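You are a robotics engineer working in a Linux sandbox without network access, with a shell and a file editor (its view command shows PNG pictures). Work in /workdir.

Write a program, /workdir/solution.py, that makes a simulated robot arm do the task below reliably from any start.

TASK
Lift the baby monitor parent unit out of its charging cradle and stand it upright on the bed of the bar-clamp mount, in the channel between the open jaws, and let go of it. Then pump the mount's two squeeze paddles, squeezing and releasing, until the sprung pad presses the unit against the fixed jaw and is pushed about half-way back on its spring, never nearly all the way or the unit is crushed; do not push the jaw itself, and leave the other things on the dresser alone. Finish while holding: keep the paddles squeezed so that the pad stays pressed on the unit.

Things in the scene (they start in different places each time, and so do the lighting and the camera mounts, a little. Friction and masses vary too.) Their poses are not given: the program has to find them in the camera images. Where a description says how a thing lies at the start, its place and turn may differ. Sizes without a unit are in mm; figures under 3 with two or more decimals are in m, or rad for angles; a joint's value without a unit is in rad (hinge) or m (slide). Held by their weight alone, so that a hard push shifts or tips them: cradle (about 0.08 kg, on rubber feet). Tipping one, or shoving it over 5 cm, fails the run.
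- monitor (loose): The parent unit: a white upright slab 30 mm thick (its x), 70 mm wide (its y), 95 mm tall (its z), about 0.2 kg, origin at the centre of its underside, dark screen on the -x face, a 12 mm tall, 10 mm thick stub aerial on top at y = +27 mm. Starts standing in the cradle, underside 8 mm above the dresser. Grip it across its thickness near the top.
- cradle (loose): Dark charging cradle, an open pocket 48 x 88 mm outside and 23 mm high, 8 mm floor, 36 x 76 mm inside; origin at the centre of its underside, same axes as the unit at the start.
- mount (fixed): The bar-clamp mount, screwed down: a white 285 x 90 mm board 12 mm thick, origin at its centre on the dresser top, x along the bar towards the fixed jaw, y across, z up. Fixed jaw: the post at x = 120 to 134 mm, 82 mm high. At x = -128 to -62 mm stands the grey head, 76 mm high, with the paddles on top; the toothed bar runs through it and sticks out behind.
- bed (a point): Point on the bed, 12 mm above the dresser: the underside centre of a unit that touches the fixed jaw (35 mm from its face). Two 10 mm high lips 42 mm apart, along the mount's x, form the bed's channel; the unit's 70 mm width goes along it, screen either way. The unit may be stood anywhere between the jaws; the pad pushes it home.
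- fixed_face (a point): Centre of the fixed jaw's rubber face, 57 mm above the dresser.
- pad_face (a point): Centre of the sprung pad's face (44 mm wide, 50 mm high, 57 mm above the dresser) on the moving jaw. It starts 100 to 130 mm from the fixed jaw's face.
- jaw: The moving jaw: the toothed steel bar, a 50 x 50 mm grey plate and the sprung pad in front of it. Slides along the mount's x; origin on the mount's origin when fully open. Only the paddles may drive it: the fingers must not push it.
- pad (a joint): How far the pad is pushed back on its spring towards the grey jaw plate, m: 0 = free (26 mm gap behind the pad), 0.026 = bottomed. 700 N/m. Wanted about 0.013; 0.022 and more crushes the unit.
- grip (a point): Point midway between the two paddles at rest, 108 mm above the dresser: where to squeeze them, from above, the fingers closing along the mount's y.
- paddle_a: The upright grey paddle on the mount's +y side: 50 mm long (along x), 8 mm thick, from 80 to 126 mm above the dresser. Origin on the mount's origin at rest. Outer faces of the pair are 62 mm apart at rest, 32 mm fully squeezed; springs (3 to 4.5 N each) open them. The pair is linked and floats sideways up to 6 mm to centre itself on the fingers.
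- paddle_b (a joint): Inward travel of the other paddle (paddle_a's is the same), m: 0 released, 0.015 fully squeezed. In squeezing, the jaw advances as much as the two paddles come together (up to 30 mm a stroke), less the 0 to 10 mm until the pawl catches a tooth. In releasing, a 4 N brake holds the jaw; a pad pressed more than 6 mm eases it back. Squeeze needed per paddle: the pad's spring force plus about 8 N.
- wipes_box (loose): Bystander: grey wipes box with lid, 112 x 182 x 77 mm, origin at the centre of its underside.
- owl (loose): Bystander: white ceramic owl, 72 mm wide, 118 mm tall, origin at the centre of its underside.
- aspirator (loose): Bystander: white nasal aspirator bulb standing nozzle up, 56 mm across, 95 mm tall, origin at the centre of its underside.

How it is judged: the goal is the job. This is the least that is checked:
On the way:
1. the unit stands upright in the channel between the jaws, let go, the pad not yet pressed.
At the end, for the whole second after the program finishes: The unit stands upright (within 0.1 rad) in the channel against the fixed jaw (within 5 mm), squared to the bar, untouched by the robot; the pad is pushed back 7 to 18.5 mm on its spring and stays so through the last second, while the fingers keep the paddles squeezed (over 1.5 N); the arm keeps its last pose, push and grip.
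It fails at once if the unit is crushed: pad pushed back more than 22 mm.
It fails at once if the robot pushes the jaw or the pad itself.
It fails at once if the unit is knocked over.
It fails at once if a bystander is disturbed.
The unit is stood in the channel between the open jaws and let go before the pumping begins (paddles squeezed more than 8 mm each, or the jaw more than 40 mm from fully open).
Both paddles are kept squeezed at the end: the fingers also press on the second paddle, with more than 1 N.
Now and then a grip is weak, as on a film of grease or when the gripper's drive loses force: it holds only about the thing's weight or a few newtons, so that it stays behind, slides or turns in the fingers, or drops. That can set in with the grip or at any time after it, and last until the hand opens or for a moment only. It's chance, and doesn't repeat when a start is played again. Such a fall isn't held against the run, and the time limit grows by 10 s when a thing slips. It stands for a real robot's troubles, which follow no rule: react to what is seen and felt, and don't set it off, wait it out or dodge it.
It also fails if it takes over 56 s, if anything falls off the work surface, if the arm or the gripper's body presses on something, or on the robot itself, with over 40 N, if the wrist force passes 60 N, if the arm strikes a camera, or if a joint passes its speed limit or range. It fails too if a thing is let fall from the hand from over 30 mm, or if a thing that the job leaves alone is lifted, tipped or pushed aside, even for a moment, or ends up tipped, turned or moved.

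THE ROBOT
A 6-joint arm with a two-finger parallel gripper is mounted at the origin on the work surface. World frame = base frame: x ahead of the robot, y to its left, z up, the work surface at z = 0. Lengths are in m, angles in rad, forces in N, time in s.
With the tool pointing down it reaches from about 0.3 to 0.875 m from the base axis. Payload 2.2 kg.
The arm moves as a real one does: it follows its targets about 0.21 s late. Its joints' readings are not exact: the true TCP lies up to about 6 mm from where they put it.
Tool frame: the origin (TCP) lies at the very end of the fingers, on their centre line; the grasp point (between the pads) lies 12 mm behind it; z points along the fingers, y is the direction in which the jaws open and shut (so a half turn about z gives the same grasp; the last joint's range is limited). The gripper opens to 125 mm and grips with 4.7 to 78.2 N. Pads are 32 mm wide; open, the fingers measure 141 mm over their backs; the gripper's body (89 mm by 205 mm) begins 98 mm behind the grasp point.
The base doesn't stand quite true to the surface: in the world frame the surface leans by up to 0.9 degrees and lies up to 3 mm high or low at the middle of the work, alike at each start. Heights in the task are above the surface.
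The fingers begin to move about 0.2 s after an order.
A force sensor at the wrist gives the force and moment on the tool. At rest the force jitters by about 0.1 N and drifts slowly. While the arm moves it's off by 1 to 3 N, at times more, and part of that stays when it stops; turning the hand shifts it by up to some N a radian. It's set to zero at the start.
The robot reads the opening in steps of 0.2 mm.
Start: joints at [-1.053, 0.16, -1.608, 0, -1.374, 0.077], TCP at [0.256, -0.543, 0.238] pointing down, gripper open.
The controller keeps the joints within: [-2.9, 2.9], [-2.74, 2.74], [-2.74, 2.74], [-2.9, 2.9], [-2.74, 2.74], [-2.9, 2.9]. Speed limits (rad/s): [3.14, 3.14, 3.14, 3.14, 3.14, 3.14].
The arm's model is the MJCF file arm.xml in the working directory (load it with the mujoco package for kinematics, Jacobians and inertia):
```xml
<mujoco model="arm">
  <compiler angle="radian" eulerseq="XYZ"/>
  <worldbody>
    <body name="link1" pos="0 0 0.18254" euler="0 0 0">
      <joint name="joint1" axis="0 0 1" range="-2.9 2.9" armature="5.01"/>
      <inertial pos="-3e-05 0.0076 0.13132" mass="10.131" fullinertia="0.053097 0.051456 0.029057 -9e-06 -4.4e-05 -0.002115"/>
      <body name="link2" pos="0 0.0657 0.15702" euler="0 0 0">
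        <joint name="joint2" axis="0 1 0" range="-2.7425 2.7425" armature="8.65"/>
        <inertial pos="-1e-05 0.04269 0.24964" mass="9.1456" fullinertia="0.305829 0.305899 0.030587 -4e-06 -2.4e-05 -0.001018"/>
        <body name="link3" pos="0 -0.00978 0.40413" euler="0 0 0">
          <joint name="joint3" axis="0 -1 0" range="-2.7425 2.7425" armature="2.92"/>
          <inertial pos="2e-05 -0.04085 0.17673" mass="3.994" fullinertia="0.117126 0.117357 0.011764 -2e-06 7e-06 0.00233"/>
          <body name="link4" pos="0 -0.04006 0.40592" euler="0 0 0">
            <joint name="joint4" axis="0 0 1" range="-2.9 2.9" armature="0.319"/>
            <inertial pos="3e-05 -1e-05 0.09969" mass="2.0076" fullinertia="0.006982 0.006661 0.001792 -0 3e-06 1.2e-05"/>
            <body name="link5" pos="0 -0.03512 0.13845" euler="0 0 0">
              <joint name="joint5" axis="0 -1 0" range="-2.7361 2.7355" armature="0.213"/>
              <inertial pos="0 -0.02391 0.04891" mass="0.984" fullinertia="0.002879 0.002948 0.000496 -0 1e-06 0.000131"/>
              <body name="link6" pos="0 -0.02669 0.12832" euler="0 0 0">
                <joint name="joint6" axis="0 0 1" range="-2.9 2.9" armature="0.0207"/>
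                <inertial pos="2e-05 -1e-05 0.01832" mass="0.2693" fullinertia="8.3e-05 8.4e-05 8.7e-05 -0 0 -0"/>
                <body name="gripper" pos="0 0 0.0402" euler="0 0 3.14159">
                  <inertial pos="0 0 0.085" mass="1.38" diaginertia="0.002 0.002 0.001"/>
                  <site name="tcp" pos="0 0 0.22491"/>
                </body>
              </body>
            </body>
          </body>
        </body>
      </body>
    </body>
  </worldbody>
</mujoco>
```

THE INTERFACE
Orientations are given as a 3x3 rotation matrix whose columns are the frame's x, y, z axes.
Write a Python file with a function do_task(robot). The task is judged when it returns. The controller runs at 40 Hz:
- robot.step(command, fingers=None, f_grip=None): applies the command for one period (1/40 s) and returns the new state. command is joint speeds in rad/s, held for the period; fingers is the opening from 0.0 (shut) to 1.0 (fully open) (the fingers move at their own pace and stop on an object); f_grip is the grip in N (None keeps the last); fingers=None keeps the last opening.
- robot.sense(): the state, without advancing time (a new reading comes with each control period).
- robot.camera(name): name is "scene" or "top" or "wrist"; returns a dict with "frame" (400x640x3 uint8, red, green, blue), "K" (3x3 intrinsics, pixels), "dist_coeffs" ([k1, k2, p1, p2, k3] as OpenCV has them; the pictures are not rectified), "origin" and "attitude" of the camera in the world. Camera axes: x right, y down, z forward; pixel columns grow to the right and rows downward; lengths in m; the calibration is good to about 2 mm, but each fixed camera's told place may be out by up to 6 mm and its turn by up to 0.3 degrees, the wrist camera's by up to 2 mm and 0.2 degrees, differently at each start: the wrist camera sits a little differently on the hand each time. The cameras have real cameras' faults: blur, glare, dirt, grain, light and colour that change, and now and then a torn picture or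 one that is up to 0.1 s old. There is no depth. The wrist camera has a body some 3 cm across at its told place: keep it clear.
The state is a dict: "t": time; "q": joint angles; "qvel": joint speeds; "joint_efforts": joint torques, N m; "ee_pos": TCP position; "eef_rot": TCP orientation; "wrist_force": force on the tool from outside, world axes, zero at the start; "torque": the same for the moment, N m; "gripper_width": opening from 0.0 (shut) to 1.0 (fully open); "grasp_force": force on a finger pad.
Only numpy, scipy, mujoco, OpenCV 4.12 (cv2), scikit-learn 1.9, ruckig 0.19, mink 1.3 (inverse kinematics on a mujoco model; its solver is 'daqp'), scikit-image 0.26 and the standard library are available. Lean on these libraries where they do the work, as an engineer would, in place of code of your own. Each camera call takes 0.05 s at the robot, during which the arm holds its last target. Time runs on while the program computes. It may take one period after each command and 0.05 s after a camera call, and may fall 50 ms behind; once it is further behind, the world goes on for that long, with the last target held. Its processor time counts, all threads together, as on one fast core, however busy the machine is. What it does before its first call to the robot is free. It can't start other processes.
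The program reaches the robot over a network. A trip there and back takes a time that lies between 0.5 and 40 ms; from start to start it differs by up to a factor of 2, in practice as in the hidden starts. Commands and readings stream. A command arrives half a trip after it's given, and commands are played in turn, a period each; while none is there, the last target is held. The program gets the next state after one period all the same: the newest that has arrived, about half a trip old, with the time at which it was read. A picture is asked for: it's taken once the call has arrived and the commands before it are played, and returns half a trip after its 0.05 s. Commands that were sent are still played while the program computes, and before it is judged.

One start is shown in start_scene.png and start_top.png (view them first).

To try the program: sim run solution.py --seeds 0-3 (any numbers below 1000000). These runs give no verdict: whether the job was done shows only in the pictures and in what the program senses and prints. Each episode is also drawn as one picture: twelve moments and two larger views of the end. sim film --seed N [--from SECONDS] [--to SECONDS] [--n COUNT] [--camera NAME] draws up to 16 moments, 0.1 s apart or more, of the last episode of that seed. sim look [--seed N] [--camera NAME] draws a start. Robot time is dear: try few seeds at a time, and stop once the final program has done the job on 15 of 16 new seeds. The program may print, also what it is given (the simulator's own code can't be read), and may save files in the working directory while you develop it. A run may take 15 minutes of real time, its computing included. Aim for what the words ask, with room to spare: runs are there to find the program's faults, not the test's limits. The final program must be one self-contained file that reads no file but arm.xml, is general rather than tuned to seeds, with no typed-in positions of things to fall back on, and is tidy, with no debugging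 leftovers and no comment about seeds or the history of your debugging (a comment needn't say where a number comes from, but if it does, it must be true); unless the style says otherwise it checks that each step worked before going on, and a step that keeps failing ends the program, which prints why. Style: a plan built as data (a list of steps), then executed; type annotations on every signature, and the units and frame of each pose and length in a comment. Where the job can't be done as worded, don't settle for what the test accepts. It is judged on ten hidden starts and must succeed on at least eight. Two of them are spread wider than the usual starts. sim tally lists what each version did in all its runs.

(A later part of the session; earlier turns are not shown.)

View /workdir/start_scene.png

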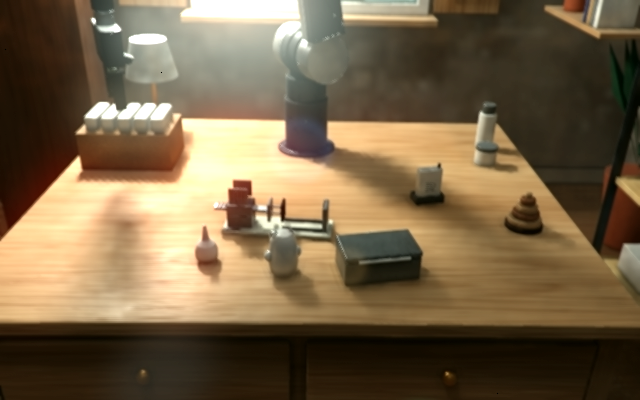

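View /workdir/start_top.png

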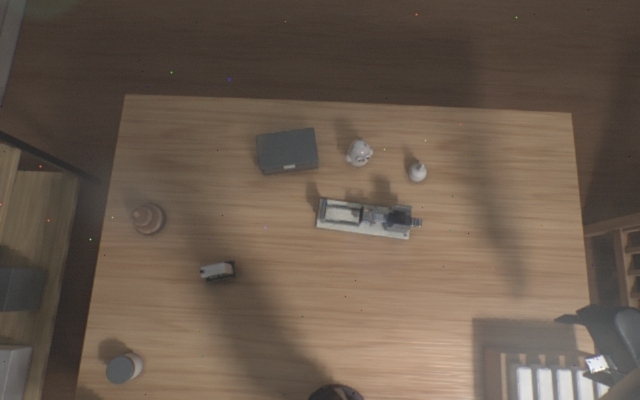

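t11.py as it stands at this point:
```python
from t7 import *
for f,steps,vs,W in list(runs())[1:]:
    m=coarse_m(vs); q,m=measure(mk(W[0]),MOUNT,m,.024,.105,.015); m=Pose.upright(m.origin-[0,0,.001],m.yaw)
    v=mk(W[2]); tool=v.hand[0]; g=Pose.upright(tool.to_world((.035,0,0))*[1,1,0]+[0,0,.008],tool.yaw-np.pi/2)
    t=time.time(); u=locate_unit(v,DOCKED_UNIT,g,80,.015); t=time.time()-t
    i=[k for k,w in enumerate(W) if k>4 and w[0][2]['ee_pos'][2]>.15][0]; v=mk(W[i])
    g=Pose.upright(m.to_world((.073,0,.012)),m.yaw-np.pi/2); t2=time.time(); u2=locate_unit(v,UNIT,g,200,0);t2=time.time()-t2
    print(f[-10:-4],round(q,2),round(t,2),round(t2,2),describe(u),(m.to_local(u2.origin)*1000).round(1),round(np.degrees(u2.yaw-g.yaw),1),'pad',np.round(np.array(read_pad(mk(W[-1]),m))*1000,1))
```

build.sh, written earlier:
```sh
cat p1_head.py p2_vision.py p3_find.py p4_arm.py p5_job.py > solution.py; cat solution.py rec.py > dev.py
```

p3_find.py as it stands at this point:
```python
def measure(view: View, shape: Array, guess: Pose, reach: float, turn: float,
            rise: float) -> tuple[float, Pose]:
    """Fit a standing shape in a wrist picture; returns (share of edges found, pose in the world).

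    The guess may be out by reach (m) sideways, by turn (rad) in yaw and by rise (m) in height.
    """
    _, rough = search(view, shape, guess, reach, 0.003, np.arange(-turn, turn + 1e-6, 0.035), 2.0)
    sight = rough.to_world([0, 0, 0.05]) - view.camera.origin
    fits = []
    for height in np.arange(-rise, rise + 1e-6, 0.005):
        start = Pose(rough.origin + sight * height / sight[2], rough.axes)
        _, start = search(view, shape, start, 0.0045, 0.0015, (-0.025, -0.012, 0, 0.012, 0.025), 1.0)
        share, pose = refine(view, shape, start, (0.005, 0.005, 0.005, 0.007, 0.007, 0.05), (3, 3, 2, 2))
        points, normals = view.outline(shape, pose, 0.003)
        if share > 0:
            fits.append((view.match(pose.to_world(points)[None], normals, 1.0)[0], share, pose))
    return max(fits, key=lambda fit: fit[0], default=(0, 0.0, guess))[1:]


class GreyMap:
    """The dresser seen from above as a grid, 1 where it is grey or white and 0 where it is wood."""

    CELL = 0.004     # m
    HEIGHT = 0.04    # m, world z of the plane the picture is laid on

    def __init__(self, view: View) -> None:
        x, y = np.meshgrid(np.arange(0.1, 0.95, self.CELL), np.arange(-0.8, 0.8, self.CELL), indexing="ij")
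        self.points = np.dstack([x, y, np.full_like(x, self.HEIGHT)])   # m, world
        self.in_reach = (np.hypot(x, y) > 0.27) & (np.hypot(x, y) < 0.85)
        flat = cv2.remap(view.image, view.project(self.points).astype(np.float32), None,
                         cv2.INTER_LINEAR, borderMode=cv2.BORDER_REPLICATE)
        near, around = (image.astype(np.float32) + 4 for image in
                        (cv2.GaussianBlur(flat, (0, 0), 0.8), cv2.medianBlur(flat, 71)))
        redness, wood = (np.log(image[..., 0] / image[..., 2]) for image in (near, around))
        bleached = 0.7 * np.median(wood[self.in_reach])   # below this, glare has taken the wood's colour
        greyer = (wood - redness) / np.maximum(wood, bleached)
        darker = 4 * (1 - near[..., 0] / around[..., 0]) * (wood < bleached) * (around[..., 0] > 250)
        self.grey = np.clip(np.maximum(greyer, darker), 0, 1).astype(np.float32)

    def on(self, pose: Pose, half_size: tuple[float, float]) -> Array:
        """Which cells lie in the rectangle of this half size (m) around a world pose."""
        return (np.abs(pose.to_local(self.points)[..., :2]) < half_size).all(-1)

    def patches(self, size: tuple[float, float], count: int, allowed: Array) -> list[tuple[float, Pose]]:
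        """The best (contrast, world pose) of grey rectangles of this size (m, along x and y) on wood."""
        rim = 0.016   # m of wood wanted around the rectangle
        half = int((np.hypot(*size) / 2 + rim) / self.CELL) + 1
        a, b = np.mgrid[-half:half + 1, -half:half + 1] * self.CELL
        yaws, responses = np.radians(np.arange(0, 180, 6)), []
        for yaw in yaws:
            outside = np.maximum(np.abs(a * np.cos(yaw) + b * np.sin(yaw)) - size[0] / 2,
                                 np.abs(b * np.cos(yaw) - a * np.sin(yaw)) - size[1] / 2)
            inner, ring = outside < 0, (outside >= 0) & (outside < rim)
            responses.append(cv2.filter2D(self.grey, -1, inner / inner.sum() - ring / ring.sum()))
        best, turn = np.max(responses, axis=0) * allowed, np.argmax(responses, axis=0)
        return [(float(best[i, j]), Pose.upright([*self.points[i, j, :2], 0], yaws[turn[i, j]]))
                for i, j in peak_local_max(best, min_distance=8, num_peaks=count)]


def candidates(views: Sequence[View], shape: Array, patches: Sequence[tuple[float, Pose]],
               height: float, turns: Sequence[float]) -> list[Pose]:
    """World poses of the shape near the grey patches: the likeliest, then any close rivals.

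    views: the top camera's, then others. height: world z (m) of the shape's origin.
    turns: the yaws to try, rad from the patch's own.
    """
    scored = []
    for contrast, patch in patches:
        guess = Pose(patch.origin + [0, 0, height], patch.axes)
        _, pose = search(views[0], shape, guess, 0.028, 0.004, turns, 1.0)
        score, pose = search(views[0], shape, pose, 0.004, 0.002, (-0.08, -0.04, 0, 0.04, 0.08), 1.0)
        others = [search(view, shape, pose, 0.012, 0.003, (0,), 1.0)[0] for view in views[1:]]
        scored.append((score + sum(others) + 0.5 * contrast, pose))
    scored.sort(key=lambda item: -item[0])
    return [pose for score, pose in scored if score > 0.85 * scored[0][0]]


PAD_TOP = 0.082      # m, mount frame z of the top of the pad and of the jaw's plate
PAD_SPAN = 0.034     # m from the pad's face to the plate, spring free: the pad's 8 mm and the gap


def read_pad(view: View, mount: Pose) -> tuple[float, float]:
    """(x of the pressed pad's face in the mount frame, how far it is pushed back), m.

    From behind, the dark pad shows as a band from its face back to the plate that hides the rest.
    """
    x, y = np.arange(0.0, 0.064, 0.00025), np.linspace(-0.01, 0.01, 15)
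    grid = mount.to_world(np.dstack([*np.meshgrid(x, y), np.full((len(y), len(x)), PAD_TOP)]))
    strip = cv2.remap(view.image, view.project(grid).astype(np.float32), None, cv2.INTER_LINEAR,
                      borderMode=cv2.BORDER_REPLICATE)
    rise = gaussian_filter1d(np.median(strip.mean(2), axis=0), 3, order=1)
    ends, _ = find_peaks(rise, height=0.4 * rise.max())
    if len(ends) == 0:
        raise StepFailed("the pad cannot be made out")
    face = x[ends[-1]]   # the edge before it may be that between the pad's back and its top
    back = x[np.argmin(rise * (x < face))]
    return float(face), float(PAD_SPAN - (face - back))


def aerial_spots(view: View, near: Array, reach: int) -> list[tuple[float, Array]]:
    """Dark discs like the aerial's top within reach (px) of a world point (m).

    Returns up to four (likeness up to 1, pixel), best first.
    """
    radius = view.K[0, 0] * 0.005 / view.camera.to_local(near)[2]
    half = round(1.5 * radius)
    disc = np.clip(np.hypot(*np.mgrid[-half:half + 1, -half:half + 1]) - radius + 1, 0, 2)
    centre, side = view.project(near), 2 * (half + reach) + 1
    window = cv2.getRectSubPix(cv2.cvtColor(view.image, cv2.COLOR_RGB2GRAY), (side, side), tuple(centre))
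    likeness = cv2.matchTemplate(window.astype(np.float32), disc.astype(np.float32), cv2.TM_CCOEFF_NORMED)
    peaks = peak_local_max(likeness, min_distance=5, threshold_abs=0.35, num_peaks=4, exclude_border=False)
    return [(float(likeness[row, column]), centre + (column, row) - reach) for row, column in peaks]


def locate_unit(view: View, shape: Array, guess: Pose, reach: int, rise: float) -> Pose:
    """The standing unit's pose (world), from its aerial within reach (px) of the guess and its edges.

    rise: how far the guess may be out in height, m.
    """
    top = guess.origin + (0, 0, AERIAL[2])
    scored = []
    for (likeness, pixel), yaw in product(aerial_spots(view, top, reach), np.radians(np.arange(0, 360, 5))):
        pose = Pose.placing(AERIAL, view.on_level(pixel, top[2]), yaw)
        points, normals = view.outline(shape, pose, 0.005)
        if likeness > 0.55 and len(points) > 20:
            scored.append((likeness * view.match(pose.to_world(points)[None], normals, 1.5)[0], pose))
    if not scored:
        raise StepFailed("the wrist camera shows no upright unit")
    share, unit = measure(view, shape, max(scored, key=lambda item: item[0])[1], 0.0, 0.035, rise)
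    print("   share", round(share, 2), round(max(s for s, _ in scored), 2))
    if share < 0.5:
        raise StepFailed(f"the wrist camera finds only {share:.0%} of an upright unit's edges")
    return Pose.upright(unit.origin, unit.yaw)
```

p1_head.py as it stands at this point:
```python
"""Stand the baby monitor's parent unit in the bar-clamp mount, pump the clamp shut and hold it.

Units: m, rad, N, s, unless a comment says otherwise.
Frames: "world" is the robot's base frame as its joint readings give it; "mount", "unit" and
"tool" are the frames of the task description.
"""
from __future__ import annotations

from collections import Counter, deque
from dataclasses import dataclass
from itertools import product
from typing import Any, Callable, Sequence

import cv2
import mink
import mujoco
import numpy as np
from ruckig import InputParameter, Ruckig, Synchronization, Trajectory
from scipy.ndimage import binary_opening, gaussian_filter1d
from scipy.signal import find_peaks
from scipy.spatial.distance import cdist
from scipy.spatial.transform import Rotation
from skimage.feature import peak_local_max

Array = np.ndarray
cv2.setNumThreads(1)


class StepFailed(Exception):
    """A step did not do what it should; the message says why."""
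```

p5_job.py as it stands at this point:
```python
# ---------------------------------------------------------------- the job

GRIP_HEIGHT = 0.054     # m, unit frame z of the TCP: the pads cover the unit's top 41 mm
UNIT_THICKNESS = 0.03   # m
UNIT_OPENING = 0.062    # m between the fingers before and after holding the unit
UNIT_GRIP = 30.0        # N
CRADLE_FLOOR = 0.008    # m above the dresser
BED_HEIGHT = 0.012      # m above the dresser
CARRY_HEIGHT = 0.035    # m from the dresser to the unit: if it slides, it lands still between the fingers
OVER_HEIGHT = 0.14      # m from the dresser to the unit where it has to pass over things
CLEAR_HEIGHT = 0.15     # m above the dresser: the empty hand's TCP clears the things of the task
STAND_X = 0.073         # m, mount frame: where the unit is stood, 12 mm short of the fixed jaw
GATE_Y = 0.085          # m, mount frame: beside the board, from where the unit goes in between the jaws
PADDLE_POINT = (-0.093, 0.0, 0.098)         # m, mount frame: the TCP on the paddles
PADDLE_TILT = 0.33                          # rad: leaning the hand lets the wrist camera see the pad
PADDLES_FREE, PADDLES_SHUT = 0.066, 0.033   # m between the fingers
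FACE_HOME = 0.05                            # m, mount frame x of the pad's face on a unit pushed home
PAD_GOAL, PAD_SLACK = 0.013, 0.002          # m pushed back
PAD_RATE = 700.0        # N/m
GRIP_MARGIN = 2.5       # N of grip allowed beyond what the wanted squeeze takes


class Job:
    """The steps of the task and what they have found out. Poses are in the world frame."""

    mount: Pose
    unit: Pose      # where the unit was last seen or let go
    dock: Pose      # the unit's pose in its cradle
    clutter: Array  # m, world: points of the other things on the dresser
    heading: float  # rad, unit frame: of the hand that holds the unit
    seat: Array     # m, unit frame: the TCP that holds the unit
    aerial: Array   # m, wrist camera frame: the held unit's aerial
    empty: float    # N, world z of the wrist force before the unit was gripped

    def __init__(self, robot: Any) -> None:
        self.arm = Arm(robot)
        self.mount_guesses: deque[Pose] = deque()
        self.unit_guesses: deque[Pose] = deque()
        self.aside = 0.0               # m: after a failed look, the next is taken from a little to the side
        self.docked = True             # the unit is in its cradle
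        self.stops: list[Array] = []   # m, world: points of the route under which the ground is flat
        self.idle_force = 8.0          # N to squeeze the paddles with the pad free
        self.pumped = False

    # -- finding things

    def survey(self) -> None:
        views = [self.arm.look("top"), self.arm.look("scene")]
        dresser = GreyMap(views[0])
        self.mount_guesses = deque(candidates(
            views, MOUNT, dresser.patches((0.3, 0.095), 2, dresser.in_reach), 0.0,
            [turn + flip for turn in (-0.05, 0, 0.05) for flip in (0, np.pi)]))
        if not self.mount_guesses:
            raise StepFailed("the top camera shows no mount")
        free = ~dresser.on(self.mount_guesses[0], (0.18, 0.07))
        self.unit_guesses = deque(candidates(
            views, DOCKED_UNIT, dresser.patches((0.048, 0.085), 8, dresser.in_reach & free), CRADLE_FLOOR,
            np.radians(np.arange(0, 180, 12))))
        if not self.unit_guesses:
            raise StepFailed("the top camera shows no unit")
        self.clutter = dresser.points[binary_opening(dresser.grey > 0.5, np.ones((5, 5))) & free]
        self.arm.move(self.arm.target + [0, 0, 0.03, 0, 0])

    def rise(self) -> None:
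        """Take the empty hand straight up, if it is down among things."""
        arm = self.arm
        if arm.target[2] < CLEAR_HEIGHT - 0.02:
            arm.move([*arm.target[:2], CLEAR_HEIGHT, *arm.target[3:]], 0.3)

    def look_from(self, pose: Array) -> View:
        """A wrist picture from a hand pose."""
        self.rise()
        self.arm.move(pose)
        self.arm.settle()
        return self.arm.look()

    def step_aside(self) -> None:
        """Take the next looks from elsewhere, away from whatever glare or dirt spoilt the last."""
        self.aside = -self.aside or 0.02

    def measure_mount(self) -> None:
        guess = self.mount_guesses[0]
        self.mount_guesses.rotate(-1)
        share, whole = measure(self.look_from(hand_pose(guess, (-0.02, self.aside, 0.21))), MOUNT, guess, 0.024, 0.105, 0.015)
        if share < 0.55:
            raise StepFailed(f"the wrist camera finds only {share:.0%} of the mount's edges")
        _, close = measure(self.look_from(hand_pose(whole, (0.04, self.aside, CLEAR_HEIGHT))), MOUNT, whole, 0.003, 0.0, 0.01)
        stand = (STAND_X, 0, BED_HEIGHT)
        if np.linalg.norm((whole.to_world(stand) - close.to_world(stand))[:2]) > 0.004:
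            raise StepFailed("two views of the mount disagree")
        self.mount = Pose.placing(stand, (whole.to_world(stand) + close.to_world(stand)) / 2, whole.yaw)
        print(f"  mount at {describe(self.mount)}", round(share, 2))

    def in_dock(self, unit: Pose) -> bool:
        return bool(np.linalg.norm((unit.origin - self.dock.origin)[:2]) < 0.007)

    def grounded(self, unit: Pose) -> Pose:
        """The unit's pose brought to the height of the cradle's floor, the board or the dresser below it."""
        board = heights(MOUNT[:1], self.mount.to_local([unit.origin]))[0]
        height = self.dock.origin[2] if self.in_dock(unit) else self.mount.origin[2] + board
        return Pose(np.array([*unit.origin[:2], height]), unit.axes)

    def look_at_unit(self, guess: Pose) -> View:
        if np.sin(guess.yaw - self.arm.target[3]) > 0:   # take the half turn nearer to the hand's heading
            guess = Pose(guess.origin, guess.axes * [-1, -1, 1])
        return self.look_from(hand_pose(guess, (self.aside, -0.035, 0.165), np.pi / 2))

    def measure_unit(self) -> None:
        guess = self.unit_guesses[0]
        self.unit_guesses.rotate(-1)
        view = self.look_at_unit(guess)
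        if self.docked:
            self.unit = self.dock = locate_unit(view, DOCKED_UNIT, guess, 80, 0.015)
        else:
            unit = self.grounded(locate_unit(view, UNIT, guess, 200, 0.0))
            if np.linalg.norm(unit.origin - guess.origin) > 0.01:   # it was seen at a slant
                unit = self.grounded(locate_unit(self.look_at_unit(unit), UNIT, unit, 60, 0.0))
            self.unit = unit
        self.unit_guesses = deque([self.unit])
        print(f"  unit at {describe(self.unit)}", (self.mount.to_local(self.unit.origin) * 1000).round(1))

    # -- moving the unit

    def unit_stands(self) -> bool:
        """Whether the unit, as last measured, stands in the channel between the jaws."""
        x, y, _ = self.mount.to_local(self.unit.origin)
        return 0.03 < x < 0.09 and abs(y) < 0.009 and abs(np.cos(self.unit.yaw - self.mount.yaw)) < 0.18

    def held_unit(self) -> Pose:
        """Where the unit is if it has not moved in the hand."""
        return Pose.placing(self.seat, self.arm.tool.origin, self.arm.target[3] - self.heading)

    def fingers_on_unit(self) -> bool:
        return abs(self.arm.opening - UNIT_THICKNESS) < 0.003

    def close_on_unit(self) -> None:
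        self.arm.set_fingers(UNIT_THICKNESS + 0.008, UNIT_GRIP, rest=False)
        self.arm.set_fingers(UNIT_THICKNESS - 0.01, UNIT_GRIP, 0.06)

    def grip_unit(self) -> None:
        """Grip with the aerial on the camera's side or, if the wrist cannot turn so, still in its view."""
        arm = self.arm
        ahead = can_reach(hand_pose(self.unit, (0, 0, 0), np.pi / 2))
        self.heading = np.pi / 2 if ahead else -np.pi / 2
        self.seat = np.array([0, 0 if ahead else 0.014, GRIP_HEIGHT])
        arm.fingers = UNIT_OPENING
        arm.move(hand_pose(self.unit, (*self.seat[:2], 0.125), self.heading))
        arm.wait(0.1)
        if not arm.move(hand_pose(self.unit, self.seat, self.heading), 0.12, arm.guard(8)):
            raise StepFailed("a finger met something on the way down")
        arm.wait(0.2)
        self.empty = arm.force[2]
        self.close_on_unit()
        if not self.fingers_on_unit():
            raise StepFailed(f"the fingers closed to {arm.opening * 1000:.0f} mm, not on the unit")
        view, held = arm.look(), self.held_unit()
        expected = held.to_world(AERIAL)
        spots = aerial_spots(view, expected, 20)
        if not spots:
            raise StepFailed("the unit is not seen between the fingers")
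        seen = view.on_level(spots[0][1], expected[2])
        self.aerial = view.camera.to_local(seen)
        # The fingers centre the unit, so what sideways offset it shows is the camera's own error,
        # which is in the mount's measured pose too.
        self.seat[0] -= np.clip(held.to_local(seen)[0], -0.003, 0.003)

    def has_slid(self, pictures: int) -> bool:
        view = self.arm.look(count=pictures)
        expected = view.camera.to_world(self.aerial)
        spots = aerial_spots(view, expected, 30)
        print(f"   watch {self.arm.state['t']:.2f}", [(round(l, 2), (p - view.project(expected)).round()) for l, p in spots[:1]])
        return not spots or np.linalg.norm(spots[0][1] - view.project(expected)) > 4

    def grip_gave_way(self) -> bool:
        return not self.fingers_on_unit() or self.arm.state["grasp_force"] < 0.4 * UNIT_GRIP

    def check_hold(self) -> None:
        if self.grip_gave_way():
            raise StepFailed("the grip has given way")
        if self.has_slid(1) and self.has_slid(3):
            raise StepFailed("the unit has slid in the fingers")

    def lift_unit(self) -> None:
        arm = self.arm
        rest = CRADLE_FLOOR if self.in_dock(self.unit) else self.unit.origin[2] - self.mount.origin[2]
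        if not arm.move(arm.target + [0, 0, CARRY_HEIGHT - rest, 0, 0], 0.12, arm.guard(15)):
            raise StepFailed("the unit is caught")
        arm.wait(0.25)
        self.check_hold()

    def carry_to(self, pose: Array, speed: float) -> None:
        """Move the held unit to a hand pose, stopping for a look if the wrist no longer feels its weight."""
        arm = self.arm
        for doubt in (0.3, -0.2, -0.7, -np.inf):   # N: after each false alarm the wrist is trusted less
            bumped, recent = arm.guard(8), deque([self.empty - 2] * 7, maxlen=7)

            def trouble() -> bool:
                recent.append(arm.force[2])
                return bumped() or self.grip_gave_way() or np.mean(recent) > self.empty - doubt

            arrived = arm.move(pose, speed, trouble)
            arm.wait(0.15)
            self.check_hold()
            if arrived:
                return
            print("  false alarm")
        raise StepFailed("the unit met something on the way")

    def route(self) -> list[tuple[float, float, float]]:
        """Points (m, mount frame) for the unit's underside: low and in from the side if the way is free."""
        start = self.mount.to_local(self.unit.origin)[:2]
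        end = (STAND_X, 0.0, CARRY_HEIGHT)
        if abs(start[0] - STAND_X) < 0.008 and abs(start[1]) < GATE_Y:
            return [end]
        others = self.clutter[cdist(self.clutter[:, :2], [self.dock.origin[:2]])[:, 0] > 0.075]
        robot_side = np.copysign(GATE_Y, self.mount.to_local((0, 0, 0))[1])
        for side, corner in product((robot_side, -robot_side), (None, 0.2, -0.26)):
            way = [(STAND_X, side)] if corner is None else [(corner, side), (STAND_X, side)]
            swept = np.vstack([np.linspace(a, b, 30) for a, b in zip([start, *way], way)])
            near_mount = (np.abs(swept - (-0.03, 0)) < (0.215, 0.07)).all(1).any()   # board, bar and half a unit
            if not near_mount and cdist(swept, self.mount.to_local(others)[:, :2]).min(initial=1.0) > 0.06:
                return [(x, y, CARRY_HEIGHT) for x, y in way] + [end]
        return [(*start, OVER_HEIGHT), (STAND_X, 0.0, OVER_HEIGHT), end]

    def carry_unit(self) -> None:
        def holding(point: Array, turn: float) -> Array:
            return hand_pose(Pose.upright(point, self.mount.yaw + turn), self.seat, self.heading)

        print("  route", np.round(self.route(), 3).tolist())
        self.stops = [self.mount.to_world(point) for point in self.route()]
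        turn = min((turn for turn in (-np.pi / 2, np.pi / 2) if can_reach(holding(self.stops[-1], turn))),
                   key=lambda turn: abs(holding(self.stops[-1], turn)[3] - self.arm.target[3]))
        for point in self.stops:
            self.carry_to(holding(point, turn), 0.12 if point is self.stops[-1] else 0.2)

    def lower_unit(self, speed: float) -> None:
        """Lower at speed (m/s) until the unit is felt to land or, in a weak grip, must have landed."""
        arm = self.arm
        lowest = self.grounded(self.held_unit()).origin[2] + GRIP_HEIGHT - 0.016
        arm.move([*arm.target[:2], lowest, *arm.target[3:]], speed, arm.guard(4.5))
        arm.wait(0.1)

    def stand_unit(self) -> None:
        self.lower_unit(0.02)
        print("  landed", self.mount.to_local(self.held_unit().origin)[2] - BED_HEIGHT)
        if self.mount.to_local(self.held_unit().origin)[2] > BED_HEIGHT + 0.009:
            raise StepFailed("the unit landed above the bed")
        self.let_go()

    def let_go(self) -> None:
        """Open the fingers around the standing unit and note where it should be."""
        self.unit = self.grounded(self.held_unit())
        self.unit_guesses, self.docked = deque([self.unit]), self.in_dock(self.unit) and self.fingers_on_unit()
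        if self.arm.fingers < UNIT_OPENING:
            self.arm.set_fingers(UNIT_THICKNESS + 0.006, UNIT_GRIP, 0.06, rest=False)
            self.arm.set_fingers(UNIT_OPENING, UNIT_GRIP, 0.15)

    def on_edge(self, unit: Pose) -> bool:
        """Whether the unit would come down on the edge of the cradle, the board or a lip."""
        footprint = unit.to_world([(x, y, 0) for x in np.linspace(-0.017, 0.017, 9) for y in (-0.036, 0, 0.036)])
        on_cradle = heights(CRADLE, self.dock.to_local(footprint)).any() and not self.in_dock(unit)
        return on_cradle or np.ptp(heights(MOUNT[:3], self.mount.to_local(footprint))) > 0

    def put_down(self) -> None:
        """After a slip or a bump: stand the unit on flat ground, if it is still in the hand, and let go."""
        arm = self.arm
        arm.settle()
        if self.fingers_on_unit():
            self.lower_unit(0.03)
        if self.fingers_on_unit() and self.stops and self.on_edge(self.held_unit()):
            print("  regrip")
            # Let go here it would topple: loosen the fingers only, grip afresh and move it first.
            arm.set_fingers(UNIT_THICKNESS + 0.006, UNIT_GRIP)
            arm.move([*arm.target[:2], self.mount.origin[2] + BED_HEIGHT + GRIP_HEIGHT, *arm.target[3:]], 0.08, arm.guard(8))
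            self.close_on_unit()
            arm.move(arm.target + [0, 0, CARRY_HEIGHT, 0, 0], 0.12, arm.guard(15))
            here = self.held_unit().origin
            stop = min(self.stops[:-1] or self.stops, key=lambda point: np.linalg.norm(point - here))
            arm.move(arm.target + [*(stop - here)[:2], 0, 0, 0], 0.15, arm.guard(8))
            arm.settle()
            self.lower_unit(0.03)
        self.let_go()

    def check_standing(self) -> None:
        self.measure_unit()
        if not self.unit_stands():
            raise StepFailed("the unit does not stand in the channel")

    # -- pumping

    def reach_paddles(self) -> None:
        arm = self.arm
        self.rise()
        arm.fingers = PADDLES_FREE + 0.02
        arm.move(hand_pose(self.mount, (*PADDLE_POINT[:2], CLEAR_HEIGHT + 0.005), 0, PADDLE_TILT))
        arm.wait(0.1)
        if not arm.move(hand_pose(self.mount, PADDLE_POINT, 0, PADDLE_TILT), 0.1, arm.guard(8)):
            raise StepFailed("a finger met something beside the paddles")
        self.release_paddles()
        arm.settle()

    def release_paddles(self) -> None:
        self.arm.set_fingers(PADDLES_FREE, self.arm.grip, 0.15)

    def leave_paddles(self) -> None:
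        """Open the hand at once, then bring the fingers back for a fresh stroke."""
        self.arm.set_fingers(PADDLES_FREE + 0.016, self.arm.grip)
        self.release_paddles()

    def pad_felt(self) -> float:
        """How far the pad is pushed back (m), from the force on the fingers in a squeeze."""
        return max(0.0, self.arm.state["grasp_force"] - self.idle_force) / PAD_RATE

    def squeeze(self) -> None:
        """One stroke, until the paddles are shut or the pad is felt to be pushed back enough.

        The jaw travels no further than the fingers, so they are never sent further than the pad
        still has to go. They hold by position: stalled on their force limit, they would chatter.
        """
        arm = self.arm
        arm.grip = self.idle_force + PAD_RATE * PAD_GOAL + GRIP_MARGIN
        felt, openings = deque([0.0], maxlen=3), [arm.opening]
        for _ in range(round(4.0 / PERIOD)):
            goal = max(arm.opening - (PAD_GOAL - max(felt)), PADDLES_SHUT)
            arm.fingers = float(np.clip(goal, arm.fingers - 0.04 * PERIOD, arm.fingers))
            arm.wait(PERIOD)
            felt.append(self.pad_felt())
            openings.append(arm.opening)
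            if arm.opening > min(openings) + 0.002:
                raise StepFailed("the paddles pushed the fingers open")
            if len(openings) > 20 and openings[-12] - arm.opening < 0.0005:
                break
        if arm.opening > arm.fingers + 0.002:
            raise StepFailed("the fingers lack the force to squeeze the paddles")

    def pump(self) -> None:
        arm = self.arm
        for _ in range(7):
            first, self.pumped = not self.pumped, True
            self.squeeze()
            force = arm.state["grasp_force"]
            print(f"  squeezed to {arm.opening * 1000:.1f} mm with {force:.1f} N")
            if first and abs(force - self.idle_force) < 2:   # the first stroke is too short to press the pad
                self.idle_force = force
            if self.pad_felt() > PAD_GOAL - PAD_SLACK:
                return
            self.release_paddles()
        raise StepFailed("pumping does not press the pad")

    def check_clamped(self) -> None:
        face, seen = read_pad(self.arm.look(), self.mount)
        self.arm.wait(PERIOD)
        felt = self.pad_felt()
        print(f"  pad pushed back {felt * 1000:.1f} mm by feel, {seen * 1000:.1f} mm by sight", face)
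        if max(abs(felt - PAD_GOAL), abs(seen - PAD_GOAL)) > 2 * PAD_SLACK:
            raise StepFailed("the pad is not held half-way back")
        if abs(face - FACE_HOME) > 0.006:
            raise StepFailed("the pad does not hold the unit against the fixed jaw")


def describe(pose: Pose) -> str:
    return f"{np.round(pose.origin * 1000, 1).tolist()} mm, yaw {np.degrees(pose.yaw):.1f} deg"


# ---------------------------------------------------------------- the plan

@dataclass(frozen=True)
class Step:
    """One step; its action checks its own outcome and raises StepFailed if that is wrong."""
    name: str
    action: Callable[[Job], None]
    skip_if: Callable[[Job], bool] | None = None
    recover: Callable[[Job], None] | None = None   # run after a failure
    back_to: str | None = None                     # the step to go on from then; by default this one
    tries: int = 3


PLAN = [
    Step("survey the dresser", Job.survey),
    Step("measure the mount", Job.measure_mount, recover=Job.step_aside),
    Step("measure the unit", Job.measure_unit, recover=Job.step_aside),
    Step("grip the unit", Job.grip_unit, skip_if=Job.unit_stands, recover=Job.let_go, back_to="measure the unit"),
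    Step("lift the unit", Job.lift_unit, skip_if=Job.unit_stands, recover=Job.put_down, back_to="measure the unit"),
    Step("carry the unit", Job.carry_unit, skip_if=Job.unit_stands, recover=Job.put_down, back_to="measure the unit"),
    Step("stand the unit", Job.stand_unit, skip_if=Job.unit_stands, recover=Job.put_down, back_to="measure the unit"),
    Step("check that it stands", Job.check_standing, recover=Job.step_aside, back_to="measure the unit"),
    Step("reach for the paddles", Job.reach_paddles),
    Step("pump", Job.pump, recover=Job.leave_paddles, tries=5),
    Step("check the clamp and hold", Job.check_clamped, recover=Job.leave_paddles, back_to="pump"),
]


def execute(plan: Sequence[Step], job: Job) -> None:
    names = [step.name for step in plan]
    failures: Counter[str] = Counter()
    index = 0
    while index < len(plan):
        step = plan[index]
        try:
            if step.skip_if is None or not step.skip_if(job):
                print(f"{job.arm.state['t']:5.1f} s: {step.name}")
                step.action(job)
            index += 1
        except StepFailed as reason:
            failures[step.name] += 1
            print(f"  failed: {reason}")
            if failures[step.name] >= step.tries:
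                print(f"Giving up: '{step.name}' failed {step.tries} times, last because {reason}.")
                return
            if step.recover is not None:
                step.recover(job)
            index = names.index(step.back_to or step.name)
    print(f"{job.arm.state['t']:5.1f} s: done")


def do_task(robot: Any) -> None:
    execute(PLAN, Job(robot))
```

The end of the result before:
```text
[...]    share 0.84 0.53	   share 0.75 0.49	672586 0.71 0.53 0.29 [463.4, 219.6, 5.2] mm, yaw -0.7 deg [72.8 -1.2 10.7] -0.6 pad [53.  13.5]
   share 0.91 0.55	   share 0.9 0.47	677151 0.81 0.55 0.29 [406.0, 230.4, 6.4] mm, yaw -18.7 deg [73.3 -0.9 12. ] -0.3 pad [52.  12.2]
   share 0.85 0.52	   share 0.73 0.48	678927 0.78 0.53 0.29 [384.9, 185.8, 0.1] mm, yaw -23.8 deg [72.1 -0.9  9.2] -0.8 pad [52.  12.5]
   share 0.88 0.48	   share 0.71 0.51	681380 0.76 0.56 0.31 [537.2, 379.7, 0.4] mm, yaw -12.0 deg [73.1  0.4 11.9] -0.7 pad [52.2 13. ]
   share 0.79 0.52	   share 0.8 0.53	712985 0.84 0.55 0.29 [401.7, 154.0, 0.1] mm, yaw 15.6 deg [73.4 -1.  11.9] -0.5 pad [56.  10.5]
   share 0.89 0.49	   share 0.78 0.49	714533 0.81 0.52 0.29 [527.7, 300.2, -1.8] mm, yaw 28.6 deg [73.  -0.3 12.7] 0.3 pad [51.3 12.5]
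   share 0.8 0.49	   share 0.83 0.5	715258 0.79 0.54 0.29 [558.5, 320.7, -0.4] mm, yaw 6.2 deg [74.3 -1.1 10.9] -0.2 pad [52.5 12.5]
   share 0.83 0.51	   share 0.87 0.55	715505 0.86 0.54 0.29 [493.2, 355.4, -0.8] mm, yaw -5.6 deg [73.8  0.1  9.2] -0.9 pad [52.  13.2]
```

```bash
cd /workdir; python - <<'E'
s=open('p3_find.py').read()
i=s.index("    ends, _ = find_peaks"); j=s.index("    back = x[np.argmin")
s=s[:i]+'''    behind = np.interp(x - PAD_THICKNESS, x, rise.clip(0))   # the pad's top may be lighter than its back
    face = x[np.argmax(rise + 0.6 * behind)]
'''+s[j:]
s=s.replace("PAD_SPAN = 0.034     # m from the pad's face to the plate, spring free: the pad's 8 mm and the gap","PAD_THICKNESS = 0.008               # m\nPAD_SPAN = PAD_THICKNESS + 0.026    # m from the pad's face to the plate, spring free").replace("PAD_TOP = 0.082      #","PAD_TOP = 0.082                     #")
open('p3_find.py','w').write(s)
s=open('p1_head.py').read().replace("from scipy.signal import find_peaks\n",""); open('p1_head.py','w').write(s)
s=open('p5_job.py').read()
s=s.replace('''            self.unit = self.dock = locate_unit(view, DOCKED_UNIT, guess, 80, 0.015)
''','''            unit = locate_unit(view, DOCKED_UNIT, guess, 80, 0.015)
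            # The picture gives the height to some mm, and so does the mount's, as the dresser leans.
            height = (unit.origin[2] + self.mount.origin[2] + CRADLE_FLOOR) / 2
            self.unit = self.dock = Pose(np.array([*unit.origin[:2], height]), unit.axes)
''')
open('p5_job.py','w').write(s)
E
sh build.sh; python t11.py | grep pad | sed 's/.*pad//' | tr '\n' ' '
cat > inj.py <<'E'


# ---- development fault injection: the fingers go slack on the unit, or weak on the paddles
class _Slack:
    def __init__(s,r,mode,when,length): s.r=r; s.mode=mode; s.when=when; s.length=length; s.t0=None; s.on=None; s.done=False; s.last=None
    def sense(s): return s.r.sense()
    def camera(s,n): return s.r.camera(n)
    def step(s,c,fingers=None,f_grip=None):
        L=s.last
        if L is not None and not s.done:
            if s.t0 is None and (L['grasp_force']>25 if s.mode=='unit' else s.when<L['grasp_force']<25 and f_grip<25): s.t0=L['t']
            if s.on is None and s.t0 is not None and L['t']>=s.t0+(s.when if s.mode=='unit' else 0): s.on=L['t']; print('  >>> injected',s.mode,'at',round(L['t'],2))
            if s.on is not None:
                if L['t']>s.on+s.length or fingers*125>(34 if s.mode=='unit' else 64): s.done=True
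                elif s.mode=='unit': fingers=30.3/125
                else: f_grip=4.7
        s.last=s.r.step(c,fingers,f_grip)
        if s.mode=='unit' and s.on is not None and not s.done and HIDE: s.last=dict(s.last,grasp_force=30.)
        return s.last
_inner2=do_task
def do_task(robot): _inner2(_Slack(robot,*FAULT))
E
mk(){ (cat dev.py inj.py; echo "FAULT=$2; HIDE=$3") > $1; }
mk f1.py "('unit',0.1,99)" True; mk f2.py "('unit',2.0,99)" True
(sim run f1.py --seeds 15; sim run f2.py --seeds 16) | cut -c1-150
```

```text
 [52.5 12.5]  [ 5.2 31.5]  [52. 12.]  [52.8 13.5]  [25.8 12. ]  [51.3 13.5]  [53.  13.5]  [52.  12.2]  [52.  12.5]  [52.5 12.8]  [52.5 14. ]  [23.2 17.2]  [24.5 14.3]  [24.8 11. ] seed 15: ran (40.68 s, 2.81 s of it while the program computed)
  peaks (forces smoothed over 0.04 s; joint_speed as a share of its limit): {'wrist_N': 16.06, 'joint_speed': 0.41}
  printed:
      0.0 s: survey the dresser
      1.6 s: measure the mount
      mount at [491.1, -94.0, -6.0] mm, yaw 77.2 deg 0.8
      6.0 s: measure the unit
       share 0.74 0.43
      unit at [462.5, 235.0, -0.9] mm, yaw 5.8 deg [314.5 101.    5.1]
      7.9 s: grip the unit
      >>> injected unit at 10.75
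     11.1 s: lift the unit
       watch 11.90 [(0.78, array([ -1., -15.]))]
       watch 12.09 [(0.78, array([ -1., -15.]))]
      failed: the unit has slid in the fingers
     13.6 s: measure the unit
       share 0.83 0.48
      unit at [460.9, 234.7, 0.8] mm, yaw 5.2 deg [313.8 102.5   6.8]
     15.4 s: grip the unit
     18.5 s: lift the unit
       watch 19.32 [(0.67, array([ 0., -0.]))]
     19.3 s: carry the unit
      route [[0.073, 0.085, 0.035], [0.073, 0.0, 0.035]]
       watch 21.06 [(0.69, array([ 0., -0.]))]
       watch 22.22 [(0.68, array([0., 0.]))]
     22.2 s: stand the unit
      landed -0.001981725992237596
     24.7 s: check that it stands
       share 0.9 0.5
      unit at [508.7, -23.1, 6.0] mm, yaw -13.3 deg [73.1 -1.4 12. ]
     26.5 s: reach for the paddles
     29.3 s: pump
      squeezed to 33.2 mm with 8.4 N
      squeezed to 33.2 mm with 10.9 N
      squeezed to 42.6 mm with 17.2 N
     34.4 s: check the clamp and hold
      pad pushed back 12.5 mm by feel, 13.3 mm by sight 0.02525
      failed: the pad does not hold the unit against the fixed jaw
     35.5 s: pump
      squeezed to 42.4 mm with 17.2 N
     36.8 s: check the clamp and hold
      pad pushed back 12.6 mm by feel, 14.2 mm by sight 0.02525
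      failed: the pad does not hold the unit against the fixed jaw
     37.8 s: pump
      squeezed to 42.4 mm with 17.2 N
     39.1 s: check the clamp and hold
      pad pushed back 12.6 mm by feel, 14.0 mm by sight 0.02525
      failed: the pad does not hold the unit against the fixed jaw
    Giving up: 'check the clamp and hold' failed 3 times, last because the pad does not hold the unit against the fixed jaw.
    data/run_1799215074154.pkl
seed 15 drawn, picture: /workdir/pics/film_30_15.png
1 run
seed 16: ran (51.06 s, 3.17 s of it while the program computed)
  peaks (forces smoothed over 0.04 s; joint_speed as a share of its limit): {'wrist_N': 12.79, 'joint_speed': 0.45}
  printed:
      0.0 s: survey the dresser
      1.7 s: measure the mount
      mount at [452.9, 42.5, -5.5] mm, yaw 85.8 deg 0.83
      6.2 s: measure the unit
       share 0.9 0.45
      unit at [599.6, 346.2, 1.1] mm, yaw 28.6 deg [ 313.6 -124.2    6.6]
      8.2 s: grip the unit
     11.3 s: lift the unit
       watch 12.13 [(0.71, array([0., 0.]))]
     12.1 s: carry the unit
      route [[0.2, 0.085, 0.035], [0.073, 0.085, 0.035], [0.073, 0.0, 0.035]]
      >>> injected unit at 12.86
       watch 13.85 [(0.73, array([ -5., -17.]))]
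       watch 14.05 [(0.78, array([ -5., -18.]))]
      failed: the unit has slid in the fingers
     15.5 s: measure the unit
       share 0.85 0.52
       share 0.86 0.54
      unit at [426.8, 267.0, -5.5] mm, yaw -2.9 deg [222.1  42.4   0. ]
     18.5 s: grip the unit
     21.4 s: lift the unit
       watch 22.31 [(0.82, array([ -4., -19.]))]
       watch 22.51 [(0.79, array([ -3., -18.]))]
      failed: the unit has slid in the fingers
     24.1 s: measure the unit
       share 0.92 0.51
      unit at [429.6, 265.9, -5.5] mm, yaw -3.3 deg [221.1  39.6   0. ]
     25.9 s: grip the unit
     28.7 s: lift the unit
       watch 29.61 [(0.75, array([ 0., -0.]))]
     29.6 s: carry the unit
      route [[0.2, 0.085, 0.035], [0.073, 0.085, 0.035], [0.073, 0.0, 0.035]]
       watch 30.43 [(0.72, array([0., 0.]))]
       watch 31.59 [(0.71, array([0., 1.]))]
       watch 32.78 [(0.73, array([ 0., -0.]))]
     32.8 s: stand the unit
      landed -0.00014133019300641668
     35.2 s: check that it stands
       share 0.92 0.59
      unit at [458.7, 116.0, 6.5] mm, yaw -4.2 deg [73.7 -0.5 12. ]
     37.0 s: reach for the paddles
     39.8 s: pump
      squeezed to 33.2 mm with 8.4 N
      squeezed to 33.2 mm with 10.9 N
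      squeezed to 42.4 mm with 17.3 N
     44.8 s: check the clamp and hold
      pad pushed back 12.6 mm by feel, 12.0 mm by sight 0.02525
      failed: the pad does not hold the unit against the fixed jaw
     45.9 s: pump
      squeezed to 42.6 mm with 17.2 N
     47.1 s: check the clamp and hold
      pad pushed back 12.6 mm by feel, 10.5 mm by sight 0.02525
      failed: the pad does not hold the unit against the fixed jaw
     48.2 s: pump
      squeezed to 42.4 mm with 17.3 N
     49.4 s: check the clamp and hold
      pad pushed back 12.6 mm by feel, 12.0 mm by sight 0.025
      failed: the pad does not hold the unit against the fixed jaw
    Giving up: 'check the clamp and hold' failed 3 times, last because the pad does not hold the unit against the fixed jaw.
    data/run_1799215133796.pkl
seed 16 drawn, picture: /workdir/pics/film_31_16.png
1 run
```

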